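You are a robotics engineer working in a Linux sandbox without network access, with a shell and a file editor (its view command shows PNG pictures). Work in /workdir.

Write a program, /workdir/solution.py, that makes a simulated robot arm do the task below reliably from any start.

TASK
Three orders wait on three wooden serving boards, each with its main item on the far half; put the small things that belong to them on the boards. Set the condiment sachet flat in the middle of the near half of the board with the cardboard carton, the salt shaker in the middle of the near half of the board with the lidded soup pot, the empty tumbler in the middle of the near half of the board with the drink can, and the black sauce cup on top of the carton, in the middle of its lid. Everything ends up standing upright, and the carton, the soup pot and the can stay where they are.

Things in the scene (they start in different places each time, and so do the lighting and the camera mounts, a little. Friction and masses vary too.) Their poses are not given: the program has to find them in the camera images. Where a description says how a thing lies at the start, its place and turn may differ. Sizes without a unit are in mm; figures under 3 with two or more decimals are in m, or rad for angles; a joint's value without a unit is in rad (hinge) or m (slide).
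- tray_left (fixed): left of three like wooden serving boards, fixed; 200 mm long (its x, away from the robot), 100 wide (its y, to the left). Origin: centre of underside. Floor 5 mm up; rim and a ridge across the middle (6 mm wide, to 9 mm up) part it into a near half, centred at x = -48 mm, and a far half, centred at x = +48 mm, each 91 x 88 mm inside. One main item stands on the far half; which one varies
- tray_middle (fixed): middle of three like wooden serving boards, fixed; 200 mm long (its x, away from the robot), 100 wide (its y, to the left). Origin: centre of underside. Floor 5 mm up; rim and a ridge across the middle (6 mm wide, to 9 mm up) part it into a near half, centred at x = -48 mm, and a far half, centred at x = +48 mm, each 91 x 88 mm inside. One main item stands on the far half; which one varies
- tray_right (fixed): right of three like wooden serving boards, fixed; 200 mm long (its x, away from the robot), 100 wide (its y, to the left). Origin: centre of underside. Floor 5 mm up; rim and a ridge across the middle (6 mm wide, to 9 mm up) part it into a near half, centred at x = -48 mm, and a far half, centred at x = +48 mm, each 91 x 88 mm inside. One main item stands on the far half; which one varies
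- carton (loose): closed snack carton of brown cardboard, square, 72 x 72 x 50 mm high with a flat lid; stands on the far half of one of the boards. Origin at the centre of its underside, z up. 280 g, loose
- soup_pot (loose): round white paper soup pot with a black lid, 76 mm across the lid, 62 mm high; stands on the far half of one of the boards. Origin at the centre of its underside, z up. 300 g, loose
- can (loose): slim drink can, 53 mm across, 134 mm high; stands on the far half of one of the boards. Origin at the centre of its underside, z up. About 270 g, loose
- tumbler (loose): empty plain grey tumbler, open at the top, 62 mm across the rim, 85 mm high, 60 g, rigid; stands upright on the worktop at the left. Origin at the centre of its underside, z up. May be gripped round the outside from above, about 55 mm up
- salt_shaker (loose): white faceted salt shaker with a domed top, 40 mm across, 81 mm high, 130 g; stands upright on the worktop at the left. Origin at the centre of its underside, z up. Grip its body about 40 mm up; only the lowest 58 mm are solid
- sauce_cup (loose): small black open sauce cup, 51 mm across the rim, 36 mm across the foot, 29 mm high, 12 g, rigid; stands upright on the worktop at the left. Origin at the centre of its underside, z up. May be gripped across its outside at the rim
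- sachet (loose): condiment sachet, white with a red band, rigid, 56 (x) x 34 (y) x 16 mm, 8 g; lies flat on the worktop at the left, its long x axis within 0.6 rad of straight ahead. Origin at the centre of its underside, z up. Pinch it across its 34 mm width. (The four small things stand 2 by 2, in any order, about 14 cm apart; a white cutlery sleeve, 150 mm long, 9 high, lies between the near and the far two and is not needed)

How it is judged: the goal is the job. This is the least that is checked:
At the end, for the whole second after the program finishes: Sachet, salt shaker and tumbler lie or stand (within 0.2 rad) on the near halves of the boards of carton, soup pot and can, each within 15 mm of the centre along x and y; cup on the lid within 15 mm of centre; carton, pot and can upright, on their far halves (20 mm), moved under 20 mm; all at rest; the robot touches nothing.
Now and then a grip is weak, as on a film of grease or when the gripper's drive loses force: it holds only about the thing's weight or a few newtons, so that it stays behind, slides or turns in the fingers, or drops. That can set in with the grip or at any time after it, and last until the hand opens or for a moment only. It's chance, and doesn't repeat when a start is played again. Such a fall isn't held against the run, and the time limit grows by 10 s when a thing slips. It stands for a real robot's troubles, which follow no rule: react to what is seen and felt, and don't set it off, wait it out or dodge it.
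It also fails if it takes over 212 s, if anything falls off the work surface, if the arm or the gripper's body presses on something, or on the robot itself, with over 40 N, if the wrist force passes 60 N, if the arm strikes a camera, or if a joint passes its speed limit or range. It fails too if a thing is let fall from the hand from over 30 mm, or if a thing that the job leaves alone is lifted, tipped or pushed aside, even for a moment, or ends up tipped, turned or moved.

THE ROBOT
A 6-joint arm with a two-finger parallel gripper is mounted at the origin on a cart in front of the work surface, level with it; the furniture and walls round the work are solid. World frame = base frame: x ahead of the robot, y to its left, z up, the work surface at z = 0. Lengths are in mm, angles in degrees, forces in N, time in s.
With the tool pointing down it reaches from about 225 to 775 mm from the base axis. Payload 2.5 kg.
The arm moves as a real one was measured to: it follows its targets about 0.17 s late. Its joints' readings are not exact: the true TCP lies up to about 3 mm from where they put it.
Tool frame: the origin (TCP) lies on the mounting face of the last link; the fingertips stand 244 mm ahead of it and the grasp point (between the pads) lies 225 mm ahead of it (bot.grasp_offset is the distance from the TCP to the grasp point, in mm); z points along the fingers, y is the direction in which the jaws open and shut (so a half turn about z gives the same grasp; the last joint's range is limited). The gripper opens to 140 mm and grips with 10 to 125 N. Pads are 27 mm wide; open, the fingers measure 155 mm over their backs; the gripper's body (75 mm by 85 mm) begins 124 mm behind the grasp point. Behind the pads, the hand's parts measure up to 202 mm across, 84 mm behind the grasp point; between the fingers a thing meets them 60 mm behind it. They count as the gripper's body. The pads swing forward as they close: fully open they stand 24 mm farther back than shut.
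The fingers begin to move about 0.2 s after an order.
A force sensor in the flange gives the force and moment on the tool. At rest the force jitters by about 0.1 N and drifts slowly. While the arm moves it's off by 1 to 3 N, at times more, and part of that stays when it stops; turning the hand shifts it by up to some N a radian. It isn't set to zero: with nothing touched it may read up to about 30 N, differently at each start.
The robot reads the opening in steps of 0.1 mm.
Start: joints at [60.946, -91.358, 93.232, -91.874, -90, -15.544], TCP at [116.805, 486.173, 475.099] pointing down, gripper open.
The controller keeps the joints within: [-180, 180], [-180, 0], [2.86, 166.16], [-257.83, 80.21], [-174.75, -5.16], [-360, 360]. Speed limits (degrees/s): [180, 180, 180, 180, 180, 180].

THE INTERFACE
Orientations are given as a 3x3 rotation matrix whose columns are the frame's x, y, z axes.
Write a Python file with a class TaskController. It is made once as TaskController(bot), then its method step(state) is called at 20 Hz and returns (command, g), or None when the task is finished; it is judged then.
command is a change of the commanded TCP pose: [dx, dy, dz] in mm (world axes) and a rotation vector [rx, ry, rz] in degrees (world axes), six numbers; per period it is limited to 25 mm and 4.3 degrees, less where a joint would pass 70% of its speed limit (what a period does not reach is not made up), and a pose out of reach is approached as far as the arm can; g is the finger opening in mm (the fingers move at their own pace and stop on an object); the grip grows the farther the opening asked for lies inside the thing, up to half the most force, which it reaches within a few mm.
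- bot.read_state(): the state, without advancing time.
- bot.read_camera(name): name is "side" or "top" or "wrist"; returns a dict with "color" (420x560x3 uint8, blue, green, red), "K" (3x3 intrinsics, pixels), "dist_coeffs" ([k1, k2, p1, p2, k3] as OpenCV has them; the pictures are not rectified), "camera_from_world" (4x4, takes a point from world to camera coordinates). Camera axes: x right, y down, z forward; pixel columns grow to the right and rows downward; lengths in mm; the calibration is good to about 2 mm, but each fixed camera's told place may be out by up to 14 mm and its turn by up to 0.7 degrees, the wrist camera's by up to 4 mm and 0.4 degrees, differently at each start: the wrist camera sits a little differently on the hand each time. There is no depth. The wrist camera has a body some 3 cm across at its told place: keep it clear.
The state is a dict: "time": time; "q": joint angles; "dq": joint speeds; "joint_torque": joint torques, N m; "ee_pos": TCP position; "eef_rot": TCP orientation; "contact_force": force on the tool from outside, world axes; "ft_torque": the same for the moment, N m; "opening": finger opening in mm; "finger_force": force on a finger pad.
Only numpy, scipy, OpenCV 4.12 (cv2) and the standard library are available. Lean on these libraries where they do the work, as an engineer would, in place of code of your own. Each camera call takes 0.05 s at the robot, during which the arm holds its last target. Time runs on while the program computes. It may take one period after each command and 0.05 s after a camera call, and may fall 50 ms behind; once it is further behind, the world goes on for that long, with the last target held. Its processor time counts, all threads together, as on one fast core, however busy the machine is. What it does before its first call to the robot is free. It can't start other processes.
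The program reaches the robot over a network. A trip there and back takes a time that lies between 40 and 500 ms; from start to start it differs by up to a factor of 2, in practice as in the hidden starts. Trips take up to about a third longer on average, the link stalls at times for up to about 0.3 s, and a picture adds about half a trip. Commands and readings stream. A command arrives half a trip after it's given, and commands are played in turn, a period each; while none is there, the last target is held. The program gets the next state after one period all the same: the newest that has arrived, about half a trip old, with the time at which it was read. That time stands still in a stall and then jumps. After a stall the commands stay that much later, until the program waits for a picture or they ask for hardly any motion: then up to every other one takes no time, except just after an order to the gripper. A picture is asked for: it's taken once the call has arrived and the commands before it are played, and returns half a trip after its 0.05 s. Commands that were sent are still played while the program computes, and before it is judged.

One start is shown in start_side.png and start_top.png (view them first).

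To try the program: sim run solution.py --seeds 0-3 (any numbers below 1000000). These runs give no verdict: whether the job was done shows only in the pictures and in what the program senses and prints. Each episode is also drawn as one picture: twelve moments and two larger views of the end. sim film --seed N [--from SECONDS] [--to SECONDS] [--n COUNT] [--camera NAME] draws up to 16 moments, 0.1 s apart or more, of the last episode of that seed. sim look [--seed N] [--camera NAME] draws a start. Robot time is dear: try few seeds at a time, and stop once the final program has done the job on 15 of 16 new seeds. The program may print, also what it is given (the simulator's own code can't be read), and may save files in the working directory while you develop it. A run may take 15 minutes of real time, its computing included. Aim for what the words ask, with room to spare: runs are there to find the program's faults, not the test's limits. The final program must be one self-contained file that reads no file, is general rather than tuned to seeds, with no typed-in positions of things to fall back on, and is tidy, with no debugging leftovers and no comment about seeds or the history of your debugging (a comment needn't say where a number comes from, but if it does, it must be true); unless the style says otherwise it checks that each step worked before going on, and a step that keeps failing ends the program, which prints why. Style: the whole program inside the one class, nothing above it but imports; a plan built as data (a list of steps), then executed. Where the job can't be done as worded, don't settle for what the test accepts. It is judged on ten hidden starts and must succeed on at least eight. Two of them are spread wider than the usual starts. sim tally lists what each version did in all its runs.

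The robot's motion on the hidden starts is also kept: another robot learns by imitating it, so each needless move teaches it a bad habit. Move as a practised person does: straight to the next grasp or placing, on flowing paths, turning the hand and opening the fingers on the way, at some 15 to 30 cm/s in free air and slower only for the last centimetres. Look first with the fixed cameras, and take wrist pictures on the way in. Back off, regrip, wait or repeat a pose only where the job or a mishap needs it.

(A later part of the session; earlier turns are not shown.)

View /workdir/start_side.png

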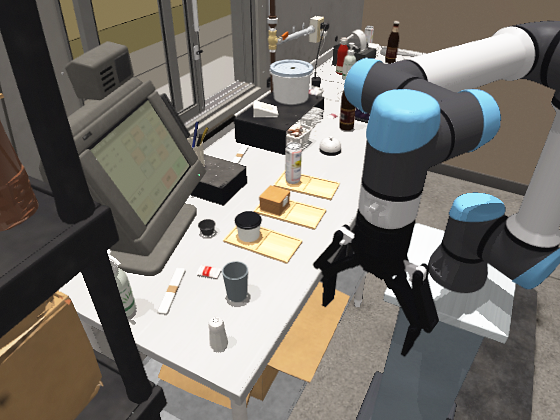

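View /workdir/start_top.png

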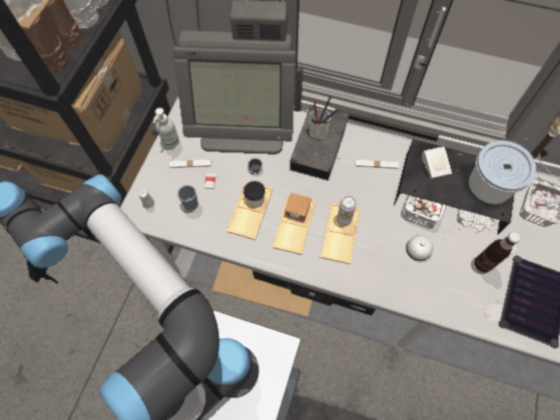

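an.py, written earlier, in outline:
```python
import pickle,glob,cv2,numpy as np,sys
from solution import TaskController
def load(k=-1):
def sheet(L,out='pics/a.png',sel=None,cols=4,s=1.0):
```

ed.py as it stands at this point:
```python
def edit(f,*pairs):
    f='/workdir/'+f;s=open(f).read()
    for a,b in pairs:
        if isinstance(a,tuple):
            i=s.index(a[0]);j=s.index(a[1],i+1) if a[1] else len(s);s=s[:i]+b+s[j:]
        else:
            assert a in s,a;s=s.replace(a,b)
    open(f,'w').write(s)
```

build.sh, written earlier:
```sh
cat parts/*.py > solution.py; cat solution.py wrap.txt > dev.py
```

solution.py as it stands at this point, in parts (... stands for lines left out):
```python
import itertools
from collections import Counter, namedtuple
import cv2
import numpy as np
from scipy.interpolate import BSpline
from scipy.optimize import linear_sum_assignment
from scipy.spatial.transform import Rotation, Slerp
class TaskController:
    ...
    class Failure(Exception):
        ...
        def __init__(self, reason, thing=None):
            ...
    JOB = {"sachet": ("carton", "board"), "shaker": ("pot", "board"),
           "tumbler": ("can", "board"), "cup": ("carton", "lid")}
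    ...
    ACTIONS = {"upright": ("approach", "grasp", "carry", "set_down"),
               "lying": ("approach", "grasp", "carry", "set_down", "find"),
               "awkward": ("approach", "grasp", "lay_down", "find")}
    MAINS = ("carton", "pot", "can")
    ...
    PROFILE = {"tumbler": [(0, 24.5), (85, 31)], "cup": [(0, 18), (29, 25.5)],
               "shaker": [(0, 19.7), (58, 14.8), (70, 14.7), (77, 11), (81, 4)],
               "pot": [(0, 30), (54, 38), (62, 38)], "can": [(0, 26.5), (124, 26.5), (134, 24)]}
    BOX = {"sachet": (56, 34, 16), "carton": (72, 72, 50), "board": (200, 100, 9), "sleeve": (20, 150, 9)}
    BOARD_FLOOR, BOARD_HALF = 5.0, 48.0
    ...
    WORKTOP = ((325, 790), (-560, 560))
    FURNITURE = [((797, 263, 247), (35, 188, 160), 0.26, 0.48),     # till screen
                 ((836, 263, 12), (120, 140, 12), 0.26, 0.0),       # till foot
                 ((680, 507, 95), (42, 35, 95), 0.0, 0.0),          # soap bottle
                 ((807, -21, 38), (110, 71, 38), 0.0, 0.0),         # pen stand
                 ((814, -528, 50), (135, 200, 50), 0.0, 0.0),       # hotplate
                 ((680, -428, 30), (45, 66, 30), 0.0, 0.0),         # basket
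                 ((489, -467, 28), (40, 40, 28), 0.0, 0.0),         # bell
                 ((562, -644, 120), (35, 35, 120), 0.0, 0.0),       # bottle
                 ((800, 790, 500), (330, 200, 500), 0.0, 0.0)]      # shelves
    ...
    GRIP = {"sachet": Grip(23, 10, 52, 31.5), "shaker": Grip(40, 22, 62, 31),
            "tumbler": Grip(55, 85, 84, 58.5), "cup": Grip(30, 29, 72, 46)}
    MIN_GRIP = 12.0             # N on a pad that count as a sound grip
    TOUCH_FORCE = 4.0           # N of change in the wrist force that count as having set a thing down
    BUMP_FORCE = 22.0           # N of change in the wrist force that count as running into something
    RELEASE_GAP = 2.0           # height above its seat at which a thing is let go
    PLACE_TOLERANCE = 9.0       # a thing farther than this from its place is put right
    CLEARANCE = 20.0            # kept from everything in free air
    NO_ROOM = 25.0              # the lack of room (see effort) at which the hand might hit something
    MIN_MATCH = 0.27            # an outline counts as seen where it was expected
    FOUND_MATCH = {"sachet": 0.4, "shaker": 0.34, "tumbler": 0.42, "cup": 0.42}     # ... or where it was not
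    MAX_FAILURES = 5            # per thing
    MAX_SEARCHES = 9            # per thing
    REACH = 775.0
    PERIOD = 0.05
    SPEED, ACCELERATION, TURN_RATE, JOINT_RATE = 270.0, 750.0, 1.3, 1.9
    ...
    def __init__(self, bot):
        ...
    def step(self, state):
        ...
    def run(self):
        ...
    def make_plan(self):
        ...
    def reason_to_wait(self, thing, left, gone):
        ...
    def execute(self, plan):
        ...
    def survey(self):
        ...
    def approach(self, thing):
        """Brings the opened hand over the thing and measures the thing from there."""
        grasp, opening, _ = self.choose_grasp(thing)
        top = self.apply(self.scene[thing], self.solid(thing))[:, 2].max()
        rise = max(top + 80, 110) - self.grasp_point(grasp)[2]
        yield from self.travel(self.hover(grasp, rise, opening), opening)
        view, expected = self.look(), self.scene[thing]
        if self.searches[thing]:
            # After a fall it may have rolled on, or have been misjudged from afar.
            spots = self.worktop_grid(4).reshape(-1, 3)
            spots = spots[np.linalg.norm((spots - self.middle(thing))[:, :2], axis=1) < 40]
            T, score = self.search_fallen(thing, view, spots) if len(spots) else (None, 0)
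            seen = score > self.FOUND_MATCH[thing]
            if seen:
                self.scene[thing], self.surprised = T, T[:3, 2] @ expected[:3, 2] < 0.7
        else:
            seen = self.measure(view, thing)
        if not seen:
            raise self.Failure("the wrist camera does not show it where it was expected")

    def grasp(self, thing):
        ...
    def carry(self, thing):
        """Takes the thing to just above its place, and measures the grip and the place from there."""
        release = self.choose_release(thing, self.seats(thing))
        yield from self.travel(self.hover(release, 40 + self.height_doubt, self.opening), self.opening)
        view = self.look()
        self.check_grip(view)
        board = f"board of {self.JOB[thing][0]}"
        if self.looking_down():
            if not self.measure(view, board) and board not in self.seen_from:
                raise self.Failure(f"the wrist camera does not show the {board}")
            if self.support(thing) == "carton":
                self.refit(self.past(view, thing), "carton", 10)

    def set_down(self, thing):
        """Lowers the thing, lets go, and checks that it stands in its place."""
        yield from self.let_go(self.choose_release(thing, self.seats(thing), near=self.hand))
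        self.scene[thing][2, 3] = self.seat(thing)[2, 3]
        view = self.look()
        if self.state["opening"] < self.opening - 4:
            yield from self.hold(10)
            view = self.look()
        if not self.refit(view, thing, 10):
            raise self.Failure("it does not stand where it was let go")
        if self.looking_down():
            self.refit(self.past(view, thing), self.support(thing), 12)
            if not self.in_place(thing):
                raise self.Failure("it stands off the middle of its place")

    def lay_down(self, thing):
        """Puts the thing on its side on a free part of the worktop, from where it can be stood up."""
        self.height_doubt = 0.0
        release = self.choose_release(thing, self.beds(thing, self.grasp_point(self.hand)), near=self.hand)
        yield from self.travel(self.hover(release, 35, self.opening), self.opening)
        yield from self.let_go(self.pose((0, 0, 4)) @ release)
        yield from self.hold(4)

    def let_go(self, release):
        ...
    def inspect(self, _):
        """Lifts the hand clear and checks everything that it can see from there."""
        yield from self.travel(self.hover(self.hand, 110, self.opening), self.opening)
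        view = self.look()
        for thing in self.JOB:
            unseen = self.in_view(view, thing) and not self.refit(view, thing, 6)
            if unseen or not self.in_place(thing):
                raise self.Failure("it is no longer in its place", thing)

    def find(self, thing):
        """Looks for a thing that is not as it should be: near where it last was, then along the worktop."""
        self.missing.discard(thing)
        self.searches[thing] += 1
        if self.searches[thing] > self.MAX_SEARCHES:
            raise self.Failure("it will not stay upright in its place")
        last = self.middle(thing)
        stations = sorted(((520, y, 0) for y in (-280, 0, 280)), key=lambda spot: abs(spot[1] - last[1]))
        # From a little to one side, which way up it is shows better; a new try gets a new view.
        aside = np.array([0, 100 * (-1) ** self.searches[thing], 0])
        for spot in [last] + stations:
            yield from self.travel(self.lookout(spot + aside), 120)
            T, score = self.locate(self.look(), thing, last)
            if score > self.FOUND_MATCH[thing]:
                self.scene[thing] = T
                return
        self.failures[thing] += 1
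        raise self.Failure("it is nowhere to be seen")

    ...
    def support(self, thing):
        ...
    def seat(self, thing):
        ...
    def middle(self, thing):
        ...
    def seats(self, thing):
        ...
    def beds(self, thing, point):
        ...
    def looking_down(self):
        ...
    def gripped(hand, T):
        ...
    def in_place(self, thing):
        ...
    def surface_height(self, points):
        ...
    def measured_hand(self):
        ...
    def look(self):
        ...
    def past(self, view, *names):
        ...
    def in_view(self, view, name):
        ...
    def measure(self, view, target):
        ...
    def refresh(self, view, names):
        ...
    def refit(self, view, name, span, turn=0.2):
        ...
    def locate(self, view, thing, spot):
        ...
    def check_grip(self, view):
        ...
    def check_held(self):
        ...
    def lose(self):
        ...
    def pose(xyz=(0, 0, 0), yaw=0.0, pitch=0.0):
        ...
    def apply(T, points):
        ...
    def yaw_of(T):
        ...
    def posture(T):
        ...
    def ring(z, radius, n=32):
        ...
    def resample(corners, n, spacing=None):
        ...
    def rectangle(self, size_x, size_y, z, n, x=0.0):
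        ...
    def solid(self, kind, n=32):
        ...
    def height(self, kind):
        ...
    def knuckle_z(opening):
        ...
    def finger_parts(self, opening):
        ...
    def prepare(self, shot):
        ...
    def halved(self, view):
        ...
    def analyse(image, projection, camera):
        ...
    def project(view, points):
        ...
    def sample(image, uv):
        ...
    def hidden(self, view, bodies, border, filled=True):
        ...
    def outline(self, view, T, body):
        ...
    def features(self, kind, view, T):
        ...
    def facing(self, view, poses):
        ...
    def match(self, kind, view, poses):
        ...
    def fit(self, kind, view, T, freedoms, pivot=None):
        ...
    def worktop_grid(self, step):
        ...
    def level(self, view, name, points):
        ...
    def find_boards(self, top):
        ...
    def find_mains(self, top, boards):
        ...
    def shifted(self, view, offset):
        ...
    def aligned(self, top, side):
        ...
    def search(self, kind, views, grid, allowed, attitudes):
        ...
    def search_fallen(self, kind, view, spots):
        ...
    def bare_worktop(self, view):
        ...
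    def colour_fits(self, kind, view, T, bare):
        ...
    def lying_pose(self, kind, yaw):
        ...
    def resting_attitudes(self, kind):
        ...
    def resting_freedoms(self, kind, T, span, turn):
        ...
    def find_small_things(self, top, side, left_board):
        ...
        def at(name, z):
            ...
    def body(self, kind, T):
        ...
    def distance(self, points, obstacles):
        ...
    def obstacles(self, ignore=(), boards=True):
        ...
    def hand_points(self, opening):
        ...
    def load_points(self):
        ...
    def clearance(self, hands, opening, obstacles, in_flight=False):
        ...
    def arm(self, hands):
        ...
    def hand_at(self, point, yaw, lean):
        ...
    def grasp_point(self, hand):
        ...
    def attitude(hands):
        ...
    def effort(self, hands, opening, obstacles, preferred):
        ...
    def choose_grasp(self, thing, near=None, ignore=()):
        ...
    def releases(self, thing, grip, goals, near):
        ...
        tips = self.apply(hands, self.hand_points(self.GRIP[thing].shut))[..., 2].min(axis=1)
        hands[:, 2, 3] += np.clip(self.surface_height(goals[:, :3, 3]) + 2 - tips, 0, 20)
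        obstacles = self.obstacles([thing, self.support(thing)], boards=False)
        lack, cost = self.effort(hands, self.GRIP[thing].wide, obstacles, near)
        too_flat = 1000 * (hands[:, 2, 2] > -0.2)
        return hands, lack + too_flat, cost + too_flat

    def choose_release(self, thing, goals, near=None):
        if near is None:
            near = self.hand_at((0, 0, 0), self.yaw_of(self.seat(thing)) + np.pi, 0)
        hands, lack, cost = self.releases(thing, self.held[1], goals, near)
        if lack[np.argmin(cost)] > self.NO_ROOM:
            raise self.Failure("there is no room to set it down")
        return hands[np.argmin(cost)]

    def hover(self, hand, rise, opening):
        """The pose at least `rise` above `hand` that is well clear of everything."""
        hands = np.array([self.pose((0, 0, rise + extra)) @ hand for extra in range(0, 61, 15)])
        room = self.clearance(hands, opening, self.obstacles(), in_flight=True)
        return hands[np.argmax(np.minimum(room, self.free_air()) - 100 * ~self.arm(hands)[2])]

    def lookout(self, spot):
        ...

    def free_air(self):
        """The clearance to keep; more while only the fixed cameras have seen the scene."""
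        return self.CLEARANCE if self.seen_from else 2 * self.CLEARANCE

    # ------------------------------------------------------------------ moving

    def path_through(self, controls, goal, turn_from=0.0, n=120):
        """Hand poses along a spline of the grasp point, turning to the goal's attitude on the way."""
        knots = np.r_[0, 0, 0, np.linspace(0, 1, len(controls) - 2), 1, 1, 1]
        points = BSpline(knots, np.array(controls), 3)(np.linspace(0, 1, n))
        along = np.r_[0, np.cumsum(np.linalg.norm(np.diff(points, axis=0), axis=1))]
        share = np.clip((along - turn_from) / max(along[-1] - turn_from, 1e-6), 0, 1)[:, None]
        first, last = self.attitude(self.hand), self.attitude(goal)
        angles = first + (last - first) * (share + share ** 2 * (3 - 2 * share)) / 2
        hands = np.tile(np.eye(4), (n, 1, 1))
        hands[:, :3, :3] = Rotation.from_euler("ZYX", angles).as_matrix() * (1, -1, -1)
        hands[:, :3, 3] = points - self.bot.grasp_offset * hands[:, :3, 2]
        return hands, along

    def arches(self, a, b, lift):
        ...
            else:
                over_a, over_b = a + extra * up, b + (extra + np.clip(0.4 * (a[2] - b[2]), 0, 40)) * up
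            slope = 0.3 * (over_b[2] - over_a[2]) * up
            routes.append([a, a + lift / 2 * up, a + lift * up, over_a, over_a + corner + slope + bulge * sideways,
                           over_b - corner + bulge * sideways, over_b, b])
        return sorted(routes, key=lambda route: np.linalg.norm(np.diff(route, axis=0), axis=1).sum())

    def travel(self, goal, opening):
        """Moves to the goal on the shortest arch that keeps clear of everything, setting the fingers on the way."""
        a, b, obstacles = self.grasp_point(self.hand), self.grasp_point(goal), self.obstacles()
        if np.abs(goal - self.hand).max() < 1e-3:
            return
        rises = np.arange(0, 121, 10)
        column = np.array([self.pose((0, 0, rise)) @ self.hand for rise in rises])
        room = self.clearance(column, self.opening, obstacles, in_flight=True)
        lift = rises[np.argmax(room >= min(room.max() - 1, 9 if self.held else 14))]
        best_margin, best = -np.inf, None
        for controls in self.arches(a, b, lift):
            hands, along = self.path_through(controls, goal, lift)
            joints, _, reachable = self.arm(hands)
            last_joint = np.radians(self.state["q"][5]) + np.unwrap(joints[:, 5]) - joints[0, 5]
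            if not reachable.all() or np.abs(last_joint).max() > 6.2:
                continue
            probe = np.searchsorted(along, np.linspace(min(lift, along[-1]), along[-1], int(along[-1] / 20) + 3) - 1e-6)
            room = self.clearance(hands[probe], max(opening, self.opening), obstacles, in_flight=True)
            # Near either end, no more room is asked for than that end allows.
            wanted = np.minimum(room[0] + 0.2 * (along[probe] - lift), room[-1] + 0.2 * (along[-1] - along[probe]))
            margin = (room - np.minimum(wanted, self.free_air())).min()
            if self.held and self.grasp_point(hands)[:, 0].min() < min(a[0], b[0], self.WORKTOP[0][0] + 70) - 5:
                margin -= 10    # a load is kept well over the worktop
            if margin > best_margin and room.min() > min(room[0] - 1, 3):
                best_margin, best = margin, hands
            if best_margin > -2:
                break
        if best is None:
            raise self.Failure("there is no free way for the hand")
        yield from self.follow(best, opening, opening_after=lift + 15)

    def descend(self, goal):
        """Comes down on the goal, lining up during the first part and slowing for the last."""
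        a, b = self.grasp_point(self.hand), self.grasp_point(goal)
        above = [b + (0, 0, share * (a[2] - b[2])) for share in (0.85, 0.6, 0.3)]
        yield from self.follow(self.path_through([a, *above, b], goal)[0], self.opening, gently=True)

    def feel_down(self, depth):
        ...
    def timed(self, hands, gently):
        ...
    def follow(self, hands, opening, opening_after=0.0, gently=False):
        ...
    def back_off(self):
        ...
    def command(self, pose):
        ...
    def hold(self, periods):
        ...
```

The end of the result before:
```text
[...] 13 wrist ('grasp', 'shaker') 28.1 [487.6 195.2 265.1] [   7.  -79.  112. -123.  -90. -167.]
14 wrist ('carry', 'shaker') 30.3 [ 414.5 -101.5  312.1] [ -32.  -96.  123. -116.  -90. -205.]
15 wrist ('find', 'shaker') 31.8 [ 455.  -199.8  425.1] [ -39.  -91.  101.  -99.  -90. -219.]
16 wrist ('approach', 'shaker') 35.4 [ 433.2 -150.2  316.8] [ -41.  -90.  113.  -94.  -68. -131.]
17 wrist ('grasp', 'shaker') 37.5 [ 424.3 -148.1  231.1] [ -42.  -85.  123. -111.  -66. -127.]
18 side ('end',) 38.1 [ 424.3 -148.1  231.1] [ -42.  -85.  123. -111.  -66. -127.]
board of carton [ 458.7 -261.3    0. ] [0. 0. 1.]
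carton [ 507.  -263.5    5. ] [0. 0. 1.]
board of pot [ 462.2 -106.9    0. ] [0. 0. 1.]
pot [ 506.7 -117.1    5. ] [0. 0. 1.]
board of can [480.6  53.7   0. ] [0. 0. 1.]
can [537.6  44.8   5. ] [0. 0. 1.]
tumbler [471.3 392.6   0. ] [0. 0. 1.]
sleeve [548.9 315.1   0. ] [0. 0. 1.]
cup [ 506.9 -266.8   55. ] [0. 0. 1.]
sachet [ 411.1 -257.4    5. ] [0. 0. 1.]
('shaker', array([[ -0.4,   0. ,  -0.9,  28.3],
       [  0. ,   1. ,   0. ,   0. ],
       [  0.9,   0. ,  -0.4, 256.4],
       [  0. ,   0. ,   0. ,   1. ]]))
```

```bash
cd /workdir && cat > t6.py <<'E'
from an import *
from solution import TaskController as B
L=load('data/i_21297387673.pkl')
class Bot:
    grasp_offset=225.1
    def read_camera(s,n): return [p for p in L['pics'] if p['name']==n][0]['shot']
def diag(c,goal,opening):
    a, b, obstacles = c.grasp_point(c.hand), c.grasp_point(goal), c.obstacles()
    print('a',a,'b',b,np.degrees(c.attitude(c.hand)),np.degrees(c.attitude(goal)),'goal reach',c.arm(goal[None])[2],np.degrees(c.arm(goal[None])[0]))
    rises = np.arange(0, 121, 10)
    column = np.array([c.pose((0, 0, rise)) @ c.hand for rise in rises])
    room = c.clearance(column, c.opening, obstacles, in_flight=True)
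    lift = rises[np.argmax(room >= min(room.max() - 1, 9 if c.held else 14))]
    print('lift',lift,room)
    for controls in c.arches(a,b,lift)[::5]:
        hands, along = c.path_through(controls, goal, lift)
        joints,_,re=c.arm(hands)
        lj=np.radians(c.state["q"][5]) + np.unwrap(joints[:, 5]) - joints[0, 5]
        room=c.clearance(hands[::10],max(opening,c.opening),obstacles,True)
        print(re.mean(),np.abs(lj).max().round(2),np.degrees(joints[~re][::10]),room)
c=B(Bot());c.state=L['steps'][0][0];c.hand,c.opening=c.measured_hand(),c.state['opening'];c.survey()
for k,v in c.scene.items(): print(k,v[:3,3])
g,o,l=c.choose_grasp('cup');print(l,o)
diag(c,c.hover(g,80,o),o)
p=L['pics'][-1];c.scene=p['scene'];c.held=p['held'];c.hand=p['hand'];c.state=p['state'];c.opening=28.5;c.seen_from={'a':1};c.height_doubt=5
r=c.choose_release('shaker',c.seats('shaker'))
diag(c,c.hover(r,45,c.opening),c.opening)
E
OMP_NUM_THREADS=1 python3 t6.py
```

```text
board of carton [ 456.  -247.8    0. ]
carton [ 503.8 -251.8    5. ]
board of pot [459.5 -92.5   0. ]
pot [507.2 -97.5   5. ]
board of can [481.5  67.6   0. ]
can [528.8  59.7   5. ]
sachet [440.1 283.7   0. ]
tumbler [473.5 405.2   0. ]
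cup [438.5 499.4   0. ]
sleeve [551.6 331.3   0. ]
shaker [488.3 204.8   0. ]
0.0 72
a [116.8 486.2 250. ] b [438.5 499.4 110. ] [76.5 -0.  -0. ] [165.3   0.    0. ] goal reach [ True] [[  37.1  -65.5   82.5 -107.   -90.  -128.1]]
lift 0 [255.1 265.1 275.1 276.6 276.6 276.6 276.6 276.6 276.6 276.6 276.6 276.6 276.6]
1.0 2.24 [] [255.1 255.1 255.1 255.  253.5 248.4 228.5 184.4 131.9  76.1  30.8   1.3]
1.0 2.24 [] [255.1 255.4 257.1 261.5 266.2 262.  240.7 206.5 159.4 107.6  55.7  13.3]
1.0 2.24 [] [255.1 255.1 255.1 255.  253.5 247.9 211.5 168.7 118.8  69.3  28.3   0.2]
1.0 2.24 [] [255.1 255.4 257.1 261.5 266.2 266.  255.2 221.4 168.9 123.   82.7  23.3]
1.0 2.24 [] [255.1 255.6 259.1 268.  272.7 266.1 254.2 233.8 185.1 141.   82.6  23.2]
1.0 2.24 [] [255.1 255.8 261.  274.5 271.7 264.9 253.1 233.1 198.4 148.   82.6  21.7]
1.0 2.24 [] [255.1 256.1 263.  274.4 270.8 263.7 252.1 232.5 198.3 148.3  82.8  20.6]
1.0 2.24 [] [255.1 256.3 265.  274.1 270.  262.7 251.1 231.9 198.1 148.6  83.   19.9]
1.0 2.24 [] [255.1 256.6 267.  273.7 269.3 261.8 250.3 231.3 198.  148.8  83.4  19.5]
1.0 2.24 [] [255.1 256.8 269.  273.4 268.7 261.  249.5 230.9 197.9 149.   83.7  19.3]
1.0 2.24 [] [255.1 257.1 270.9 272.9 264.  243.7 212.6 169.5 119.   64.5  15.3  -9.7]
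a [439.6 -41.3  33.6] b [ 400.1 -111.1   90.5] [ 81.9 -28.6  -0. ] [213.6  66.2   0. ] goal reach [ True] [[-86.  -96.2 143.7 -89.2 -37.3  35.4]]
lift 20 [-3.7  0.1 10.1 20.1 30.1 33.9 34.6 37.1 40.8 46.4 53.2 60.1 61.5]
0.775 5.67 [[ -35.6 -114.6  149.7 -153.8  -80.5  163.3]
 [ -65.  -127.8  159.8 -142.1  -50.3  119.9]
 [ -83.8 -119.8  155.2 -106.3  -36.2   66.8]] [-3.7  0.7  9.8 22.4 22.3 18.8 20.5 24.  28.6 31.8 34.5 35.4]
0.75 5.67 [[ -35.8 -123.2  136.2 -130.3  -82.   165. ]
 [ -47.9 -130.1  141.2 -129.4  -70.4  148.2]
 [ -66.5 -137.4  146.5 -119.1  -53.   121.1]] [-3.7  1.9 20.6 29.  59.2 88.8 95.  92.7 89.5 87.7 86.8 68.4]
0.825 5.67 [[ -37.8 -124.9  121.6 -113.2  -81.8  164. ]
 [ -50.5 -131.8  129.3 -114.9  -69.7  146.1]
 [ -86.7 -124.2  144.9  -85.   -36.8   59.1]] [ -3.7   3.2  30.7  48.2  87.9 123.  144.7 154.6 163.  172.7 178.  134.5]
```

```bash
cd /workdir && cat fake2.py; OMP_NUM_THREADS=1 python3 - <<'E'
from an import *
from solution import TaskController as B
rows=[]
def surv(d,st):
    class Bot:
        grasp_offset=225.1
        def read_camera(s,n): return d[n]
    c=B(Bot());c.state=st;c.hand,c.opening=c.measured_hand(),st['opening'];c.survey();return c.scene
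S=[]
for f in sorted(glob.glob('data/s_*.pkl')):
    d=pickle.load(open(f,'rb'));S.append(surv(d,d['state']))
for f in sorted(glob.glob('data/i_*'))[-12:]:
    L=load(f);S.append(surv({p['name']:p['shot'] for p in L['pics'][:3]},L['pics'][0]['state']))
pickle.dump(S,open('data/scenes.pk','wb'))
for s in S:
    b=sorted([s[k] for k in s if k.startswith('board')],key=lambda T:-T[1,3])
    th=sorted([(s[k][1,3],s[k][0,3],k) for k in B.JOB])
    print(' '.join('(%3.0f %4.0f %5.2f)'%(T[0,3],T[1,3],B.yaw_of(T)) for T in b),'|',' '.join('%s(%3.0f %3.0f)'%(k[:2],x,y) for y,x,k in th),'| sl(%3.0f %3.0f %5.2f)'%(*s['sleeve'][:2,3],B.yaw_of(s['sleeve'])))
# overlay of the keep-outs
ims=[]
for p in L['pics'][:3]+L['pics'][3:4]:
    v=C.prepare(p['shot']);im=cv2.resize((255*(v['image']/255.)**.6).astype(np.uint8),None,fx=1.5,fy=1.5)
    for a,b in (((470,590,0),(470,590,700)),((470,590,0),(900,590,0)),((470,590,300),(900,590,300)),((470,590,600),(900,590,600)),((470,590,300),(470,900,300)),((470,590,0),(470,900,0))):
        u=C.project(v,np.array([a,b],float))*1.5
        if p['name']!='wrist': cv2.line(im,*[tuple(x) for x in u.astype(int).tolist()],(0,255,0),1)
    ims.append(im)
cv2.imwrite('pics/a.png',np.hstack(ims[:2]))
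E
```

View /workdir/pics/a.png

```text
# dry runs of the recovery planner: things fallen over at random places
import pickle,glob,numpy as np,time,sys,io,contextlib,collections
np.set_printoptions(precision=1,suppress=True,linewidth=200)
from solution import TaskController as B
class Bot:
    grasp_offset=225.1
    def read_camera(s,n): return s.d[n]
    def read_state(s): return s.st
class T(B):
    def survey(s):
        s.scene={k:v.copy() for k,v in s.sc.items()};s.mount=s.m;s.seen_from={k:300 for k in s.scene}
    def __getattribute__(s,n):
        if n in('approach','grasp','carry','set_down','lay_down','find','inspect'):
            f=B.__getattribute__(s,n)
            def g(t): s.stage=n+str(t);return f(t)
            return g
        return B.__getattribute__(s,n)
    def look(s): return {'hand':s.hand}
    def past(s,v,*a): return v
    def measure(s,v,t): return True
    def refit(s,*a): return True
    def in_view(s,*a): return True
    def fit(s,k,v,T,*a): return T,1
    def check_grip(s,*a): return None
    def feel_down(s,d): yield s.command(s.pose((0,0,-s.height_doubt-2))@s.hand)
    def locate(s,v,t,spot): return s.scene[t],1
    def follow(s,h,*a,**k):
        s.mins.append(min((round(s.clearance(h[::3],s.opening,[s.body(k,X)]).min()),k,s.stage) for k,X in s.scene.items() if k[:2]!='bo'));s.low=min(s.low,s.apply(h,s.hand_points(s.opening))[...,2].min())
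        s.lean=max(s.lean,np.degrees(np.arccos(min(1,-h[:,2,2].max()))))
        yield from B.follow(s,h,*a,**k)
rng=np.random.default_rng(int(sys.argv[1]));res=collections.Counter()
for f in sorted(glob.glob('data/s_*.pkl')):
  b=Bot();b.d=pickle.load(open(f,'rb'));st0=b.st=b.d['state'];c0=B(b);c0.state=b.st;c0.hand=c0.measured_hand();c0.survey()
  for trial in range(5):
    c=T(b);b.st=st0;c.sc=dict(c0.scene);c.m=c0.mount;c.mins=[];c.low=99;c.lean=0
    th=['shaker','tumbler','cup','cup','tumbler'][trial]
    while True:
        u=rng.uniform();p=(1-u)*c0.scene[th][:3,3]+u*c0.seat(th)[:3,3]+np.r_[rng.normal(0,40,2),0];p[2]=c0.surface_height(p[None])[0]
        X=c.pose(p)@(c.lying_pose(th,rng.uniform(0,6.28)) if trial<3 else c.pose((0,0,c.height(th)),0,np.pi))
        if p[0]>350 and c0.distance(c.apply(X,c.solid(th)),c0.obstacles([th],False)).min()>3: break
    c.sc[th]=X;n=0;out=io.StringIO();cpu=0;q=np.radians(st0['q']);qs=[]
    with contextlib.redirect_stdout(out):
      while True:
        t=time.process_time();r=c.step(b.st);cpu=max(cpu,time.process_time()-t)
        if r is None:break
        n+=1;qn=c.arm(c.hand[None])[0][0];q=q+(qn-q+np.pi)%(2*np.pi)-np.pi;qs.append(q);b.st=dict(b.st,opening=r[1],finger_force=20.,q=np.degrees(q))
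    o=out.getvalue().strip().split('\n');res[(th,trial>2,o[-1][:4])]+=1;qs=np.degrees(qs)
    if len(o)>1 or min(c.mins)[0]<3 or c.low<2 or '-v' in sys.argv: print(th,c.posture(X),X[:3,3],X[:3,2],'T%.0f min %s low %.1f lean %d cpu %.2f'%(n*.05,min(c.mins),c.low,c.lean,cpu),'q6',qs[:,5].min().round(),'dq',(np.abs(np.diff(qs,axis=0)).max()*20).round(),len(o),o[0][:70])
print(res)
(488  128 -0.09) (457  -28 -0.13) (438 -178 -0.21) | tu(674 137) cu(525 241) sa(409 305) sh(601 338) | sl(467 390  0.22)
(461   16 -0.03) (477 -137  0.03) (488 -296  0.03) | sh(457 141) cu(647 229) tu(424 307) sa(481 397) | sl(537 249 -0.06)
(435  -40  0.10) (458 -192  0.12) (477 -350  0.12) | sa(562 179) sh(581 250) cu(461 282) tu(443 475) | sl(506 431  0.32)
(495  128 -0.17) (475  -30 -0.10) (451 -182 -0.17) | sh(488 234) tu(653 255) sa(503 314) cu(436 423) | sl(581 412 -0.16)
(454   97 -0.17) (432  -53 -0.12) (425 -206 -0.12) | cu(627 120) tu(510 198) sa(545 363) sh(496 460) | sl(452 299 -0.04)
(509  -74 -0.13) (512 -228 -0.06) (490 -375 -0.10) | sh(475 111) tu(638 121) sa(449 357) cu(514 457) | sl(522 279 -0.08)
(536  132 -0.04) (518  -24 -0.02) (519 -183  0.03) | cu(375 249) sh(511 285) sa(595 308) tu(488 372) | sl(610 436  0.20)
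(454  -11 -0.01) (450 -169 -0.06) (448 -325 -0.10) | sh(558 150) cu(567 289) sa(459 290) tu(461 372) | sl(536 447  0.06)
(469  -12  0.05) (469 -166  0.07) (468 -322  0.03) | tu(438 141) cu(581 224) sa(420 250) sh(510 278) | sl(499 407  0.38)
(558  107  0.14) (562  -52  0.07) (558 -208  0.00) | tu(660 224) sa(517 257) sh(503 342) cu(466 450) | sl(563 331  0.01)
(524  -40 -0.04) (508 -191 -0.10) (491 -340 -0.12) | tu(510 160) sh(574 234) cu(391 306) sa(539 316) | sl(454 337  0.35)
(506  -62 -0.17) (498 -221 -0.12) (492 -374 -0.12) | sa(485  89) cu(482 237) sh(366 285) tu(524 460) | sl(573 231  0.01)
(506  -62 -0.17) (498 -221 -0.12) (492 -374 -0.12) | sa(485  89) cu(482 237) sh(366 285) tu(524 460) | sl(573 231  0.01)
(558  107  0.14) (562  -52  0.07) (558 -208  0.00) | tu(660 224) sa(517 257) sh(503 342) cu(466 450) | sl(563 331  0.01)
(524  -40 -0.04) (508 -191 -0.10) (491 -340 -0.12) | tu(510 160) sh(574 234) cu(391 306) sa(539 316) | sl(454 337  0.35)
(469  -12  0.05) (469 -166  0.07) (468 -322  0.03) | tu(438 141) cu(581 224) sa(420 250) sh(510 278) | sl(499 407  0.38)
(456  -14 -0.15) (446 -166 -0.09) (444 -317 -0.08) | sa(645 238) cu(368 256) sh(484 272) tu(504 473) | sl(598 313 -0.09)
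(463   16 -0.14) (466 -145 -0.06) (468 -297 -0.01) | cu(417 179) tu(556 217) sh(646 246) sa(394 332) | sl(472 300 -0.04)
(452  -33  0.14) (464 -188  0.10) (478 -341  0.04) | tu(501 144) sa(536 242) sh(593 301) cu(517 436) | sl(445 336  0.02)
(476   -5 -0.14) (456 -154 -0.12) (437 -303 -0.06) | cu(477 202) tu(630 235) sa(508 345) sh(426 478) | sl(453 325  0.17)
(464  -73  0.08) (469 -224  0.01) (476 -381 -0.03) | sa(443 176) sh(548 283) cu(626 309) tu(415 380) | sl(481 313 -0.19)
(482   68 -0.17) (460  -92 -0.10) (456 -248 -0.08) | sh(488 205) sa(440 284) tu(474 405) cu(438 499) | sl(552 331 -0.09)
(430  -38  0.09) (436 -197  0.04) (428 -352 -0.03) | sh(376 184) cu(574 223) sa(549 335) tu(473 428) | sl(489 295 -0.17)
(468   85 -0.16) (445  -71 -0.10) (434 -226 -0.14) | sa(638 204) sh(374 317) cu(527 336) tu(440 414) | sl(461 262  0.24)
```

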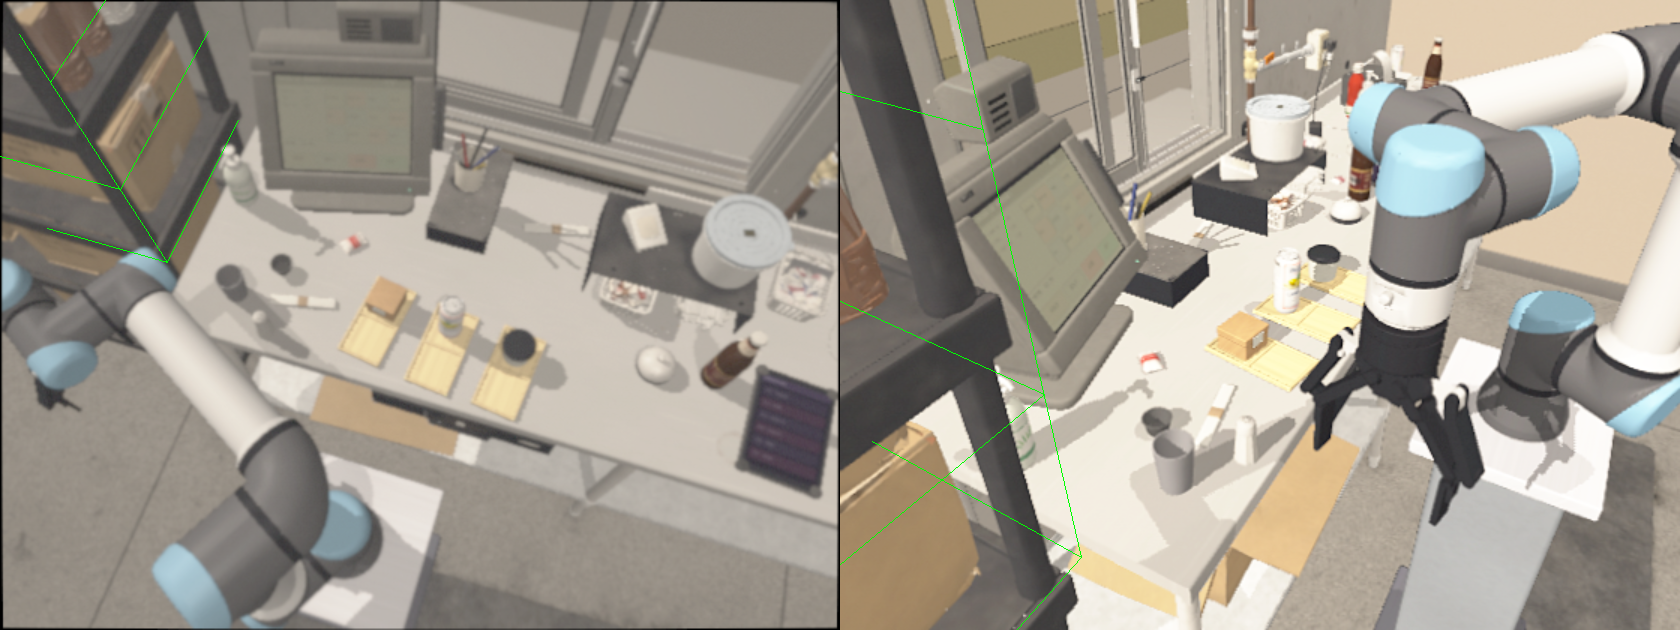

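```bash
cd /workdir && python3 - <<'E'
from ed import edit
edit('parts/30_motion.py',
(("    def choose_release(self","    def hover(self"),
'''    def choose_releases(self, thing, goals, near, within=np.inf):
        """The hand poses that have room to set the held thing at one of the goals, best first."""
        hands, lack, cost = self.releases(thing, self.held[1], goals, near)
        usable = (lack <= self.NO_ROOM) & (np.linalg.norm(self.attitude(hands) - self.attitude(near), axis=1) < within)
        if not usable.any():
            raise self.Failure("there is no room to set it down")
        return hands[usable][np.argsort(cost[usable])]

'''),
("def path_through(self, controls, goal, turn_from=0.0, n=120):","def path_through(self, controls, goal, turn_from=0.0, turn_until=1.0, n=120):"),
('''        """Hand poses along a spline of the grasp point, turning to the goal's attitude on the way."""''',
'''        """Hand poses along a spline of the grasp point, and the way covered at each.

        The hand turns to the goal's attitude between `turn_from` mm and the share `turn_until` of the way.
        """'''),
("max(along[-1] - turn_from, 1e-6)","max(turn_until * along[-1] - turn_from, 1e-6)"),
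("self.path_through([a, *above, b], goal)[0]","self.path_through([a, *above, b], goal, turn_until=0.6)[0]"),
(("    def travel(self","    def descend(self"),
'''    def route(self, goal, opening, lift):
        """Hand poses along the shortest arch to the goal that keeps clear of everything, or None."""
        a, b, obstacles = self.grasp_point(self.hand), self.grasp_point(goal), self.obstacles()
        fingers_set = lift + 75 + 2.5 * abs(self.opening - opening)     # how far along they are sure to be
        best_margin, best = -np.inf, None
        for controls in self.arches(a, b, lift):
            hands, along = self.path_through(controls, goal, lift)
            joints, _, reachable = self.arm(hands)
            last_joint = np.radians(self.state["q"][5]) + np.unwrap(joints[:, 5]) - joints[0, 5]
            if not reachable.all() or np.abs(last_joint).max() > 6.2:
                continue
            probe = np.searchsorted(along, np.linspace(min(lift, along[-1]), along[-1], int(along[-1] / 20) + 3) - 1e-6)
            early = along[probe] < min(fingers_set, along[-1] - 1)
            room = np.concatenate([self.clearance(hands[part], width, obstacles, in_flight=True) for part, width
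                                   in ((probe[early], max(opening, self.opening)), (probe[~early], opening)) if len(part)])
            # Near either end, no more room is asked for than that end allows.
            wanted = np.minimum(room[0] + 0.2 * (along[probe] - lift), room[-1] + 0.2 * (along[-1] - along[probe]))
            margin = (room - np.minimum(wanted, self.free_air())).min()
            if self.held and self.grasp_point(hands)[:, 0].min() < min(a[0], b[0], self.WORKTOP[0][0] + 70) - 5:
                margin -= 10    # a load is kept well over the worktop
            if margin > best_margin and room.min() > min(room[0] - 1, 3):
                best_margin, best = margin, hands
            if best_margin > -2:
                break
        return best

    def travel(self, goals, opening):
        """Lifts clear and moves to the first of the goals that has a free way, setting the fingers meanwhile."""
        rises = np.arange(0, 121, 10)
        column = np.array([self.pose((0, 0, rise)) @ self.hand for rise in rises])
        room = self.clearance(column, self.opening, self.obstacles(), in_flight=True)
        lift = rises[np.argmax(room >= min(room.max() - 1, 9 if self.held else 14))]
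        for goal in goals:
            if np.abs(goal - self.hand).max() < 1e-3:
                return
            hands = self.route(goal, opening, lift)
            if hands is not None:
                yield from self.follow(hands, opening, opening_after=lift + 15)
                return
        raise self.Failure("there is no free way for the hand")

'''))
edit('parts/10_exec.py',
("self.travel(self.hover(grasp, rise, opening), opening)","self.travel((self.hover(grasp, rise + extra, opening) for extra in (0, 60)), opening)"),
('''        release = self.choose_release(thing, self.seats(thing))
        yield from self.travel(self.hover(release, 40 + self.height_doubt, self.opening), self.opening)
''','''        square = self.hand_at((0, 0, 0), self.yaw_of(self.seat(thing)) + np.pi, 0)
        releases = self.choose_releases(thing, self.seats(thing), square if self.looking_down() and self.held[1][2, 2] < -0.85 else self.hand)
        yield from self.travel((self.hover(hand, 40 + self.height_doubt, self.opening) for hand in releases), self.opening)
'''),
("self.let_go(self.choose_release(thing, self.seats(thing), near=self.hand))","self.let_go(self.choose_releases(thing, self.seats(thing), self.hand, within=0.7)[0])"),
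('''        release = self.choose_release(thing, self.beds(thing, self.grasp_point(self.hand)), near=self.hand)
        yield from self.travel(self.hover(release, 35, self.opening), self.opening)
        yield from self.let_go(self.pose((0, 0, 4)) @ release)
''','''        beds = self.beds(thing, self.grasp_point(self.hand))
        releases = self.choose_releases(thing, beds, self.hand)
        yield from self.travel((self.hover(hand, 35, self.opening) for hand in releases), self.opening)
        yield from self.let_go(self.pose((0, 0, 4)) @ self.choose_releases(thing, beds, self.hand, within=0.1)[0])
'''),
("self.travel(self.hover(self.hand, 110, self.opening), self.opening)","self.travel((self.hover(self.hand, rise, self.opening) for rise in (110, 50)), self.opening)"),
("self.travel(self.lookout(spot + aside), 120)","self.travel((self.lookout(spot + offset) for offset in (aside, -aside)), 120)"),
("square if self.looking_down() and self.held[1][2, 2] < -0.85 else self.hand)","square if gripped_from_above else self.hand)"),
("        releases = self.choose_releases(thing, self.seats(thing), square","        gripped_from_above = self.held[1][2, 2] < -0.85\n        releases = self.choose_releases(thing, self.seats(thing), square"),
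)
E
sh build.sh; grep -n "choose_release\b\|def choose_releases\|def hover\|def descend\|def travel" solution.py
cat > fake3.py <<'E'
# dry runs of the planner on synthetic layouts wider than those seen
import pickle,glob,numpy as np,time,sys,io,contextlib,collections
np.set_printoptions(precision=0,suppress=True,linewidth=200)
src=open('fake2.py').read().split('rng=')[0];exec(src)
rng=np.random.default_rng(int(sys.argv[1]));res=collections.Counter()
b=Bot();b.d=pickle.load(open(sorted(glob.glob('data/s_*.pkl'))[0],'rb'));st0=b.st=b.d['state'];c0=B(b);c0.state=b.st;c0.hand=c0.measured_hand();c0.survey()
class T2(T):
    def survey(s): T.survey(s);s.seen_from={}
    def measure(s,v,t): s.seen_from[t]=300;return True
Ts=[]
for trial in range(int(sys.argv[2])):
    while True:
        c0.scene={};G=c0.pose((rng.uniform(425,590),rng.uniform(-260,10),0),rng.uniform(-.27,.27));ok=True
        for m,y in zip(rng.permutation(B.MAINS),(155,0,-155)):
            X=G@c0.pose((rng.uniform(-12,12),y+rng.uniform(-7,7),0),rng.uniform(-.08,.08));c0.scene['board of '+m]=X;c0.scene[str(m)]=X@c0.pose((48+rng.uniform(-7,7),rng.uniform(-7,7),5),rng.uniform(-.1,.1))
            ok&=c0.distance(c0.apply(X,c0.rectangle(200,100,5,40)),c0.furniture).min()>5 and c0.apply(X,c0.solid('board'))[:,0].min()>325
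        if not ok: continue
        for k in ['sleeve',*B.JOB]:
            for _ in range(100):
                X=c0.pose((rng.uniform(350,700),rng.uniform(60,525),0),rng.uniform(-.6,.6))
                pts=c0.apply(X,c0.solid(k) if k in B.PROFILE else c0.rectangle(*B.BOX[k][:2],5,30))
                if np.linalg.norm(X[:2,3])<745 and pts[:,1].max()<555 and c0.distance(pts,c0.obstacles()).min()>18 and all(np.linalg.norm((X-c0.scene[o])[:2,3])>76 for o in B.JOB if o in c0.scene) and X[1,3]>G[1,3]+200: break
            else: ok=False
            c0.scene[k]=X
        if ok: break
    c=T2(b);b.st=st0;c.sc=dict(c0.scene);c.m=c0.mount;c.mins=[];c.low=99;c.lean=0
    n=0;out=io.StringIO();cpu=0;q=np.radians(st0['q']);qs=[]
    with contextlib.redirect_stdout(out):
      while True:
        t=time.process_time();r=c.step(b.st);cpu=max(cpu,time.process_time()-t)
        if r is None:break
        n+=1;qn=c.arm(c.hand[None])[0][0];q=q+(qn-q+np.pi)%(2*np.pi)-np.pi;qs.append(q);b.st=dict(b.st,opening=r[1],finger_force=20.,q=np.degrees(q))
    o=out.getvalue().strip().split('\n');res[(len(o)>1,o[-1][:4])]+=1;qs=np.degrees(qs);Ts.append(n*.05)
    if len(o)>1 or min(c.mins)[0]<4 or c.low<2 or cpu>.4:
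        print(trial,'T%.0f min %s low %.1f lean %d cpu %.2f'%(n*.05,min(c.mins),c.low,c.lean,cpu),len(o),o[0][:70],{k[:3]:v[:2,3].round().tolist() for k,v in c.sc.items() if k[:2]!='bo'})
        pickle.dump(c.sc,open('data/bad_%s_%d.pk'%(sys.argv[1],trial),'wb'))
print(res,np.mean(Ts),np.max(Ts))
E
nproc; for s in 1 2 3; do OMP_NUM_THREADS=1 python3 fake3.py $s 50 > /tmp/f3_$s.txt 2>&1 & done; wait; cat /tmp/f3_*.txt
```

```text
1035:    def choose_releases(self, thing, goals, near, within=np.inf):
1043:    def hover(self, hand, rise, opening):
1123:    def travel(self, goals, opening):
1138:    def descend(self, goal):
4
1 T32 min (9, 'sachet', 'approachshaker') low 4.7 lean 0 cpu 0.41 1 Done: all four things are in place. {'pot': [523.0, 124.0], 'can': [528.0, -36.0], 'car': [518.0, -192.0], 'sle': [519.0, 476.0], 'sac': [424.0, 447.0], 'sha': [634.0, 219.0], 'tum': [419.0, 523.0], 'cup': [617.0, 385.0]}
4 T31 min (9, 'sachet', 'approachcup') low 4.7 lean 14 cpu 0.81 1 Done: all four things are in place. {'pot': [517.0, 135.0], 'can': [514.0, -4.0], 'car': [517.0, -166.0], 'sle': [474.0, 313.0], 'sac': [393.0, 509.0], 'sha': [642.0, 226.0], 'tum': [473.0, 513.0], 'cup': [630.0, 359.0]}
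7 T29 min (9, 'sachet', 'approachcup') low 4.7 lean 14 cpu 0.55 1 Done: all four things are in place. {'can': [608.0, 163.0], 'pot': [609.0, 4.0], 'car': [591.0, -138.0], 'sle': [475.0, 313.0], 'sac': [574.0, 261.0], 'sha': [652.0, 261.0], 'tum': [470.0, 522.0], 'cup': [613.0, 388.0]}
23 T26 min (9, 'sachet', 'graspsachet') low 4.7 lean 0 cpu 0.77 1 Done: all four things are in place. {'car': [541.0, 158.0], 'can': [545.0, 7.0], 'pot': [561.0, -162.0], 'sle': [359.0, 318.0], 'sac': [453.0, 282.0], 'sha': [676.0, 209.0], 'tum': [585.0, 373.0], 'cup': [475.0, 368.0]}
24 T26 min (9, 'sachet', 'graspsachet') low 4.7 lean 0 cpu 0.81 1 Done: all four things are in place. {'car': [597.0, 149.0], 'pot': [604.0, 2.0], 'can': [589.0, -149.0], 'sle': [399.0, 358.0], 'sac': [552.0, 349.0], 'sha': [469.0, 289.0], 'tum': [629.0, 353.0], 'cup': [561.0, 438.0]}
30 T29 min (9, 'sachet', 'approachcup') low 4.7 lean 0 cpu 0.83 1 Done: all four things are in place. {'pot': [531.0, 162.0], 'can': [564.0, 8.0], 'car': [562.0, -144.0], 'sle': [579.0, 358.0], 'sac': [445.0, 522.0], 'sha': [509.0, 416.0], 'tum': [648.0, 278.0], 'cup': [374.0, 326.0]}
31 T29 min (9, 'sachet', 'approachcup') low 4.7 lean 14 cpu 0.81 1 Done: all four things are in place. {'pot': [596.0, 137.0], 'can': [623.0, 0.0], 'car': [644.0, -161.0], 'sle': [359.0, 289.0], 'sac': [371.0, 459.0], 'sha': [447.0, 405.0], 'tum': [618.0, 399.0], 'cup': [629.0, 309.0]}
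32 T31 min (9, 'sachet', 'approachshaker') low 4.7 lean 14 cpu 0.42 1 Done: all four things are in place. {'can': [581.0, -68.0], 'pot': [546.0, -233.0], 'car': [530.0, -367.0], 'sle': [541.0, 231.0], 'sac': [352.0, 152.0], 'sha': [442.0, 382.0], 'tum': [652.0, 120.0], 'cup': [639.0, 347.0]}
38 T29 min (9, 'sachet', 'approachshaker') low 4.7 lean 0 cpu 0.56 1 Done: all four things are in place. {'can': [524.0, 121.0], 'pot': [505.0, -16.0], 'car': [479.0, -185.0], 'sle': [595.0, 390.0], 'sac': [479.0, 324.0], 'sha': [400.0, 367.0], 'tum': [645.0, 296.0], 'cup': [509.0, 436.0]}
40 T27 min (9, 'sachet', 'graspsachet') low 4.7 lean 0 cpu 0.44 1 Done: all four things are in place. {'car': [600.0, 128.0], 'pot': [565.0, -27.0], 'can': [523.0, -195.0], 'sle': [457.0, 388.0], 'sac': [520.0, 459.0], 'sha': [658.0, 257.0], 'tum': [422.0, 260.0], 'cup': [378.0, 469.0]}
Counter({(False, 'Done'): 50}) 28.691000000000003 32.050000000000004
3 T28 min (9, 'sachet', 'approachshaker') low 4.0 lean 14 cpu 0.48 1 Done: all four things are in place. {'can': [560.0, 152.0], 'pot': [580.0, 2.0], 'car': [585.0, -153.0], 'sle': [449.0, 287.0], 'sac': [630.0, 346.0], 'sha': [404.0, 261.0], 'tum': [414.0, 403.0], 'cup': [643.0, 222.0]}
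5 T30 min (6, 'sachet', 'graspsachet') low 4.0 lean 25 cpu 0.71 1 Done: all four things are in place. {'can': [559.0, 131.0], 'pot': [513.0, -22.0], 'car': [514.0, -185.0], 'sle': [671.0, 246.0], 'sac': [464.0, 525.0], 'sha': [608.0, 348.0], 'tum': [386.0, 310.0], 'cup': [465.0, 407.0]}
7 T27 min (9, 'sachet', 'graspsachet') low 4.7 lean 0 cpu 0.58 1 Done: all four things are in place. {'car': [502.0, 142.0], 'pot': [507.0, 1.0], 'can': [484.0, -160.0], 'sle': [582.0, 413.0], 'sac': [415.0, 269.0], 'sha': [638.0, 348.0], 'tum': [489.0, 482.0], 'cup': [522.0, 375.0]}
18 T30 min (9, 'sachet', 'approachshaker') low 4.0 lean 14 cpu 0.74 1 Done: all four things are in place. {'can': [546.0, 64.0], 'pot': [526.0, -85.0], 'car': [557.0, -251.0], 'sle': [363.0, 382.0], 'sac': [636.0, 384.0], 'sha': [518.0, 326.0], 'tum': [429.0, 215.0], 'cup': [492.0, 152.0]}
29 T31 min (9, 'sachet', 'approachshaker') low 4.7 lean 14 cpu 0.48 1 Done: all four things are in place. {'can': [569.0, 21.0], 'pot': [548.0, -126.0], 'car': [530.0, -277.0], 'sle': [609.0, 219.0], 'sac': [480.0, 366.0], 'sha': [700.0, 154.0], 'tum': [392.0, 457.0], 'cup': [430.0, 271.0]}
40 T28 min (9, 'sachet', 'approachshaker') low 4.7 lean 0 cpu 0.54 1 Done: all four things are in place. {'can': [555.0, 141.0], 'pot': [538.0, -16.0], 'car': [513.0, -158.0], 'sle': [670.0, 206.0], 'sac': [450.0, 330.0], 'sha': [423.0, 251.0], 'tum': [361.0, 345.0], 'cup': [445.0, 525.0]}
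48 T31 min (9, 'sachet', 'approachtumbler') low 4.7 lean 14 cpu 0.51 1 Done: all four things are in place. {'pot': [631.0, 48.0], 'can': [586.0, -115.0], 'car': [541.0, -252.0], 'sle': [422.0, 283.0], 'sac': [501.0, 217.0], 'sha': [531.0, 517.0], 'tum': [634.0, 329.0], 'cup': [667.0, 134.0]}
Counter({(False, 'Done'): 50}) 28.56 31.950000000000003
8 T29 min (9, 'sachet', 'approachcup') low 4.7 lean 0 cpu 0.62 1 Done: all four things are in place. {'car': [506.0, -50.0], 'can': [547.0, -216.0], 'pot': [555.0, -368.0], 'sle': [646.0, 203.0], 'sac': [535.0, 425.0], 'sha': [638.0, 333.0], 'tum': [426.0, 109.0], 'cup': [562.0, 87.0]}
11 T31 min (9, 'sachet', 'approachshaker') low 4.7 lean 14 cpu 0.53 1 Done: all four things are in place. {'can': [528.0, -65.0], 'pot': [533.0, -212.0], 'car': [532.0, -372.0], 'sle': [516.0, 358.0], 'sac': [578.0, 78.0], 'sha': [608.0, 254.0], 'tum': [381.0, 156.0], 'cup': [696.0, 130.0]}
12 T29 min (9, 'sachet', 'approachcup') low 4.7 lean 14 cpu 0.41 1 Done: all four things are in place. {'car': [510.0, 95.0], 'pot': [527.0, -74.0], 'can': [566.0, -226.0], 'sle': [455.0, 274.0], 'sac': [661.0, 147.0], 'sha': [487.0, 517.0], 'tum': [378.0, 448.0], 'cup': [649.0, 286.0]}
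17 T29 min (5, 'sachet', 'graspsachet') low 4.0 lean 25 cpu 0.47 1 Done: all four things are in place. {'pot': [559.0, 164.0], 'can': [547.0, -4.0], 'car': [510.0, -164.0], 'sle': [528.0, 428.0], 'sac': [665.0, 223.0], 'sha': [439.0, 417.0], 'tum': [492.0, 506.0], 'cup': [454.0, 262.0]}
18 T5 min (11, 'tumbler', 'grasptumbler') low 43.2 lean 0 cpu 64.06 6 carry (tumbler) failed: there is no free way for the hand {'car': [555.0, 36.0], 'pot': [537.0, -111.0], 'can': [532.0, -258.0], 'sle': [410.0, 213.0], 'sac': [509.0, 424.0], 'sha': [649.0, 319.0], 'tum': [699.0, 109.0], 'cup': [352.0, 336.0]}
19 T29 min (9, 'sachet', 'approachtumbler') low 4.7 lean 0 cpu 0.48 1 Done: all four things are in place. {'can': [580.0, 72.0], 'car': [548.0, -91.0], 'pot': [523.0, -234.0], 'sle': [350.0, 441.0], 'sac': [613.0, 210.0], 'sha': [648.0, 312.0], 'tum': [419.0, 180.0], 'cup': [448.0, 505.0]}
24 T32 min (9, 'sachet', 'approachcup') low 4.7 lean 0 cpu 0.60 1 Done: all four things are in place. {'can': [574.0, 87.0], 'pot': [585.0, -74.0], 'car': [605.0, -236.0], 'sle': [550.0, 348.0], 'sac': [527.0, 232.0], 'sha': [501.0, 467.0], 'tum': [614.0, 404.0], 'cup': [353.0, 484.0]}
30 T24 min (9, 'sachet', 'approachshaker') low 4.7 lean 0 cpu 64.12 6 carry (tumbler) failed: there is no free way for the hand {'can': [601.0, 120.0], 'pot': [595.0, -34.0], 'car': [582.0, -182.0], 'sle': [445.0, 413.0], 'sac': [535.0, 386.0], 'sha': [505.0, 274.0], 'tum': [672.0, 228.0], 'cup': [399.0, 235.0]}
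44 T30 min (9, 'sachet', 'approachcup') low 4.7 lean 14 cpu 0.58 1 Done: all four things are in place. {'can': [570.0, 78.0], 'pot': [622.0, -66.0], 'car': [658.0, -205.0], 'sle': [565.0, 478.0], 'sac': [365.0, 344.0], 'sha': [368.0, 457.0], 'tum': [668.0, 141.0], 'cup': [642.0, 333.0]}
48 T26 min (9, 'sachet', 'graspsachet') low 4.7 lean 0 cpu 0.57 1 Done: all four things are in place. {'car': [493.0, 115.0], 'can': [508.0, -32.0], 'pot': [520.0, -188.0], 'sle': [385.0, 356.0], 'sac': [579.0, 327.0], 'sha': [538.0, 419.0], 'tum': [567.0, 245.0], 'cup': [376.0, 213.0]}
Counter({(False, 'Done'): 48, (True, 'Stop'): 2}) 28.397 32.4
```

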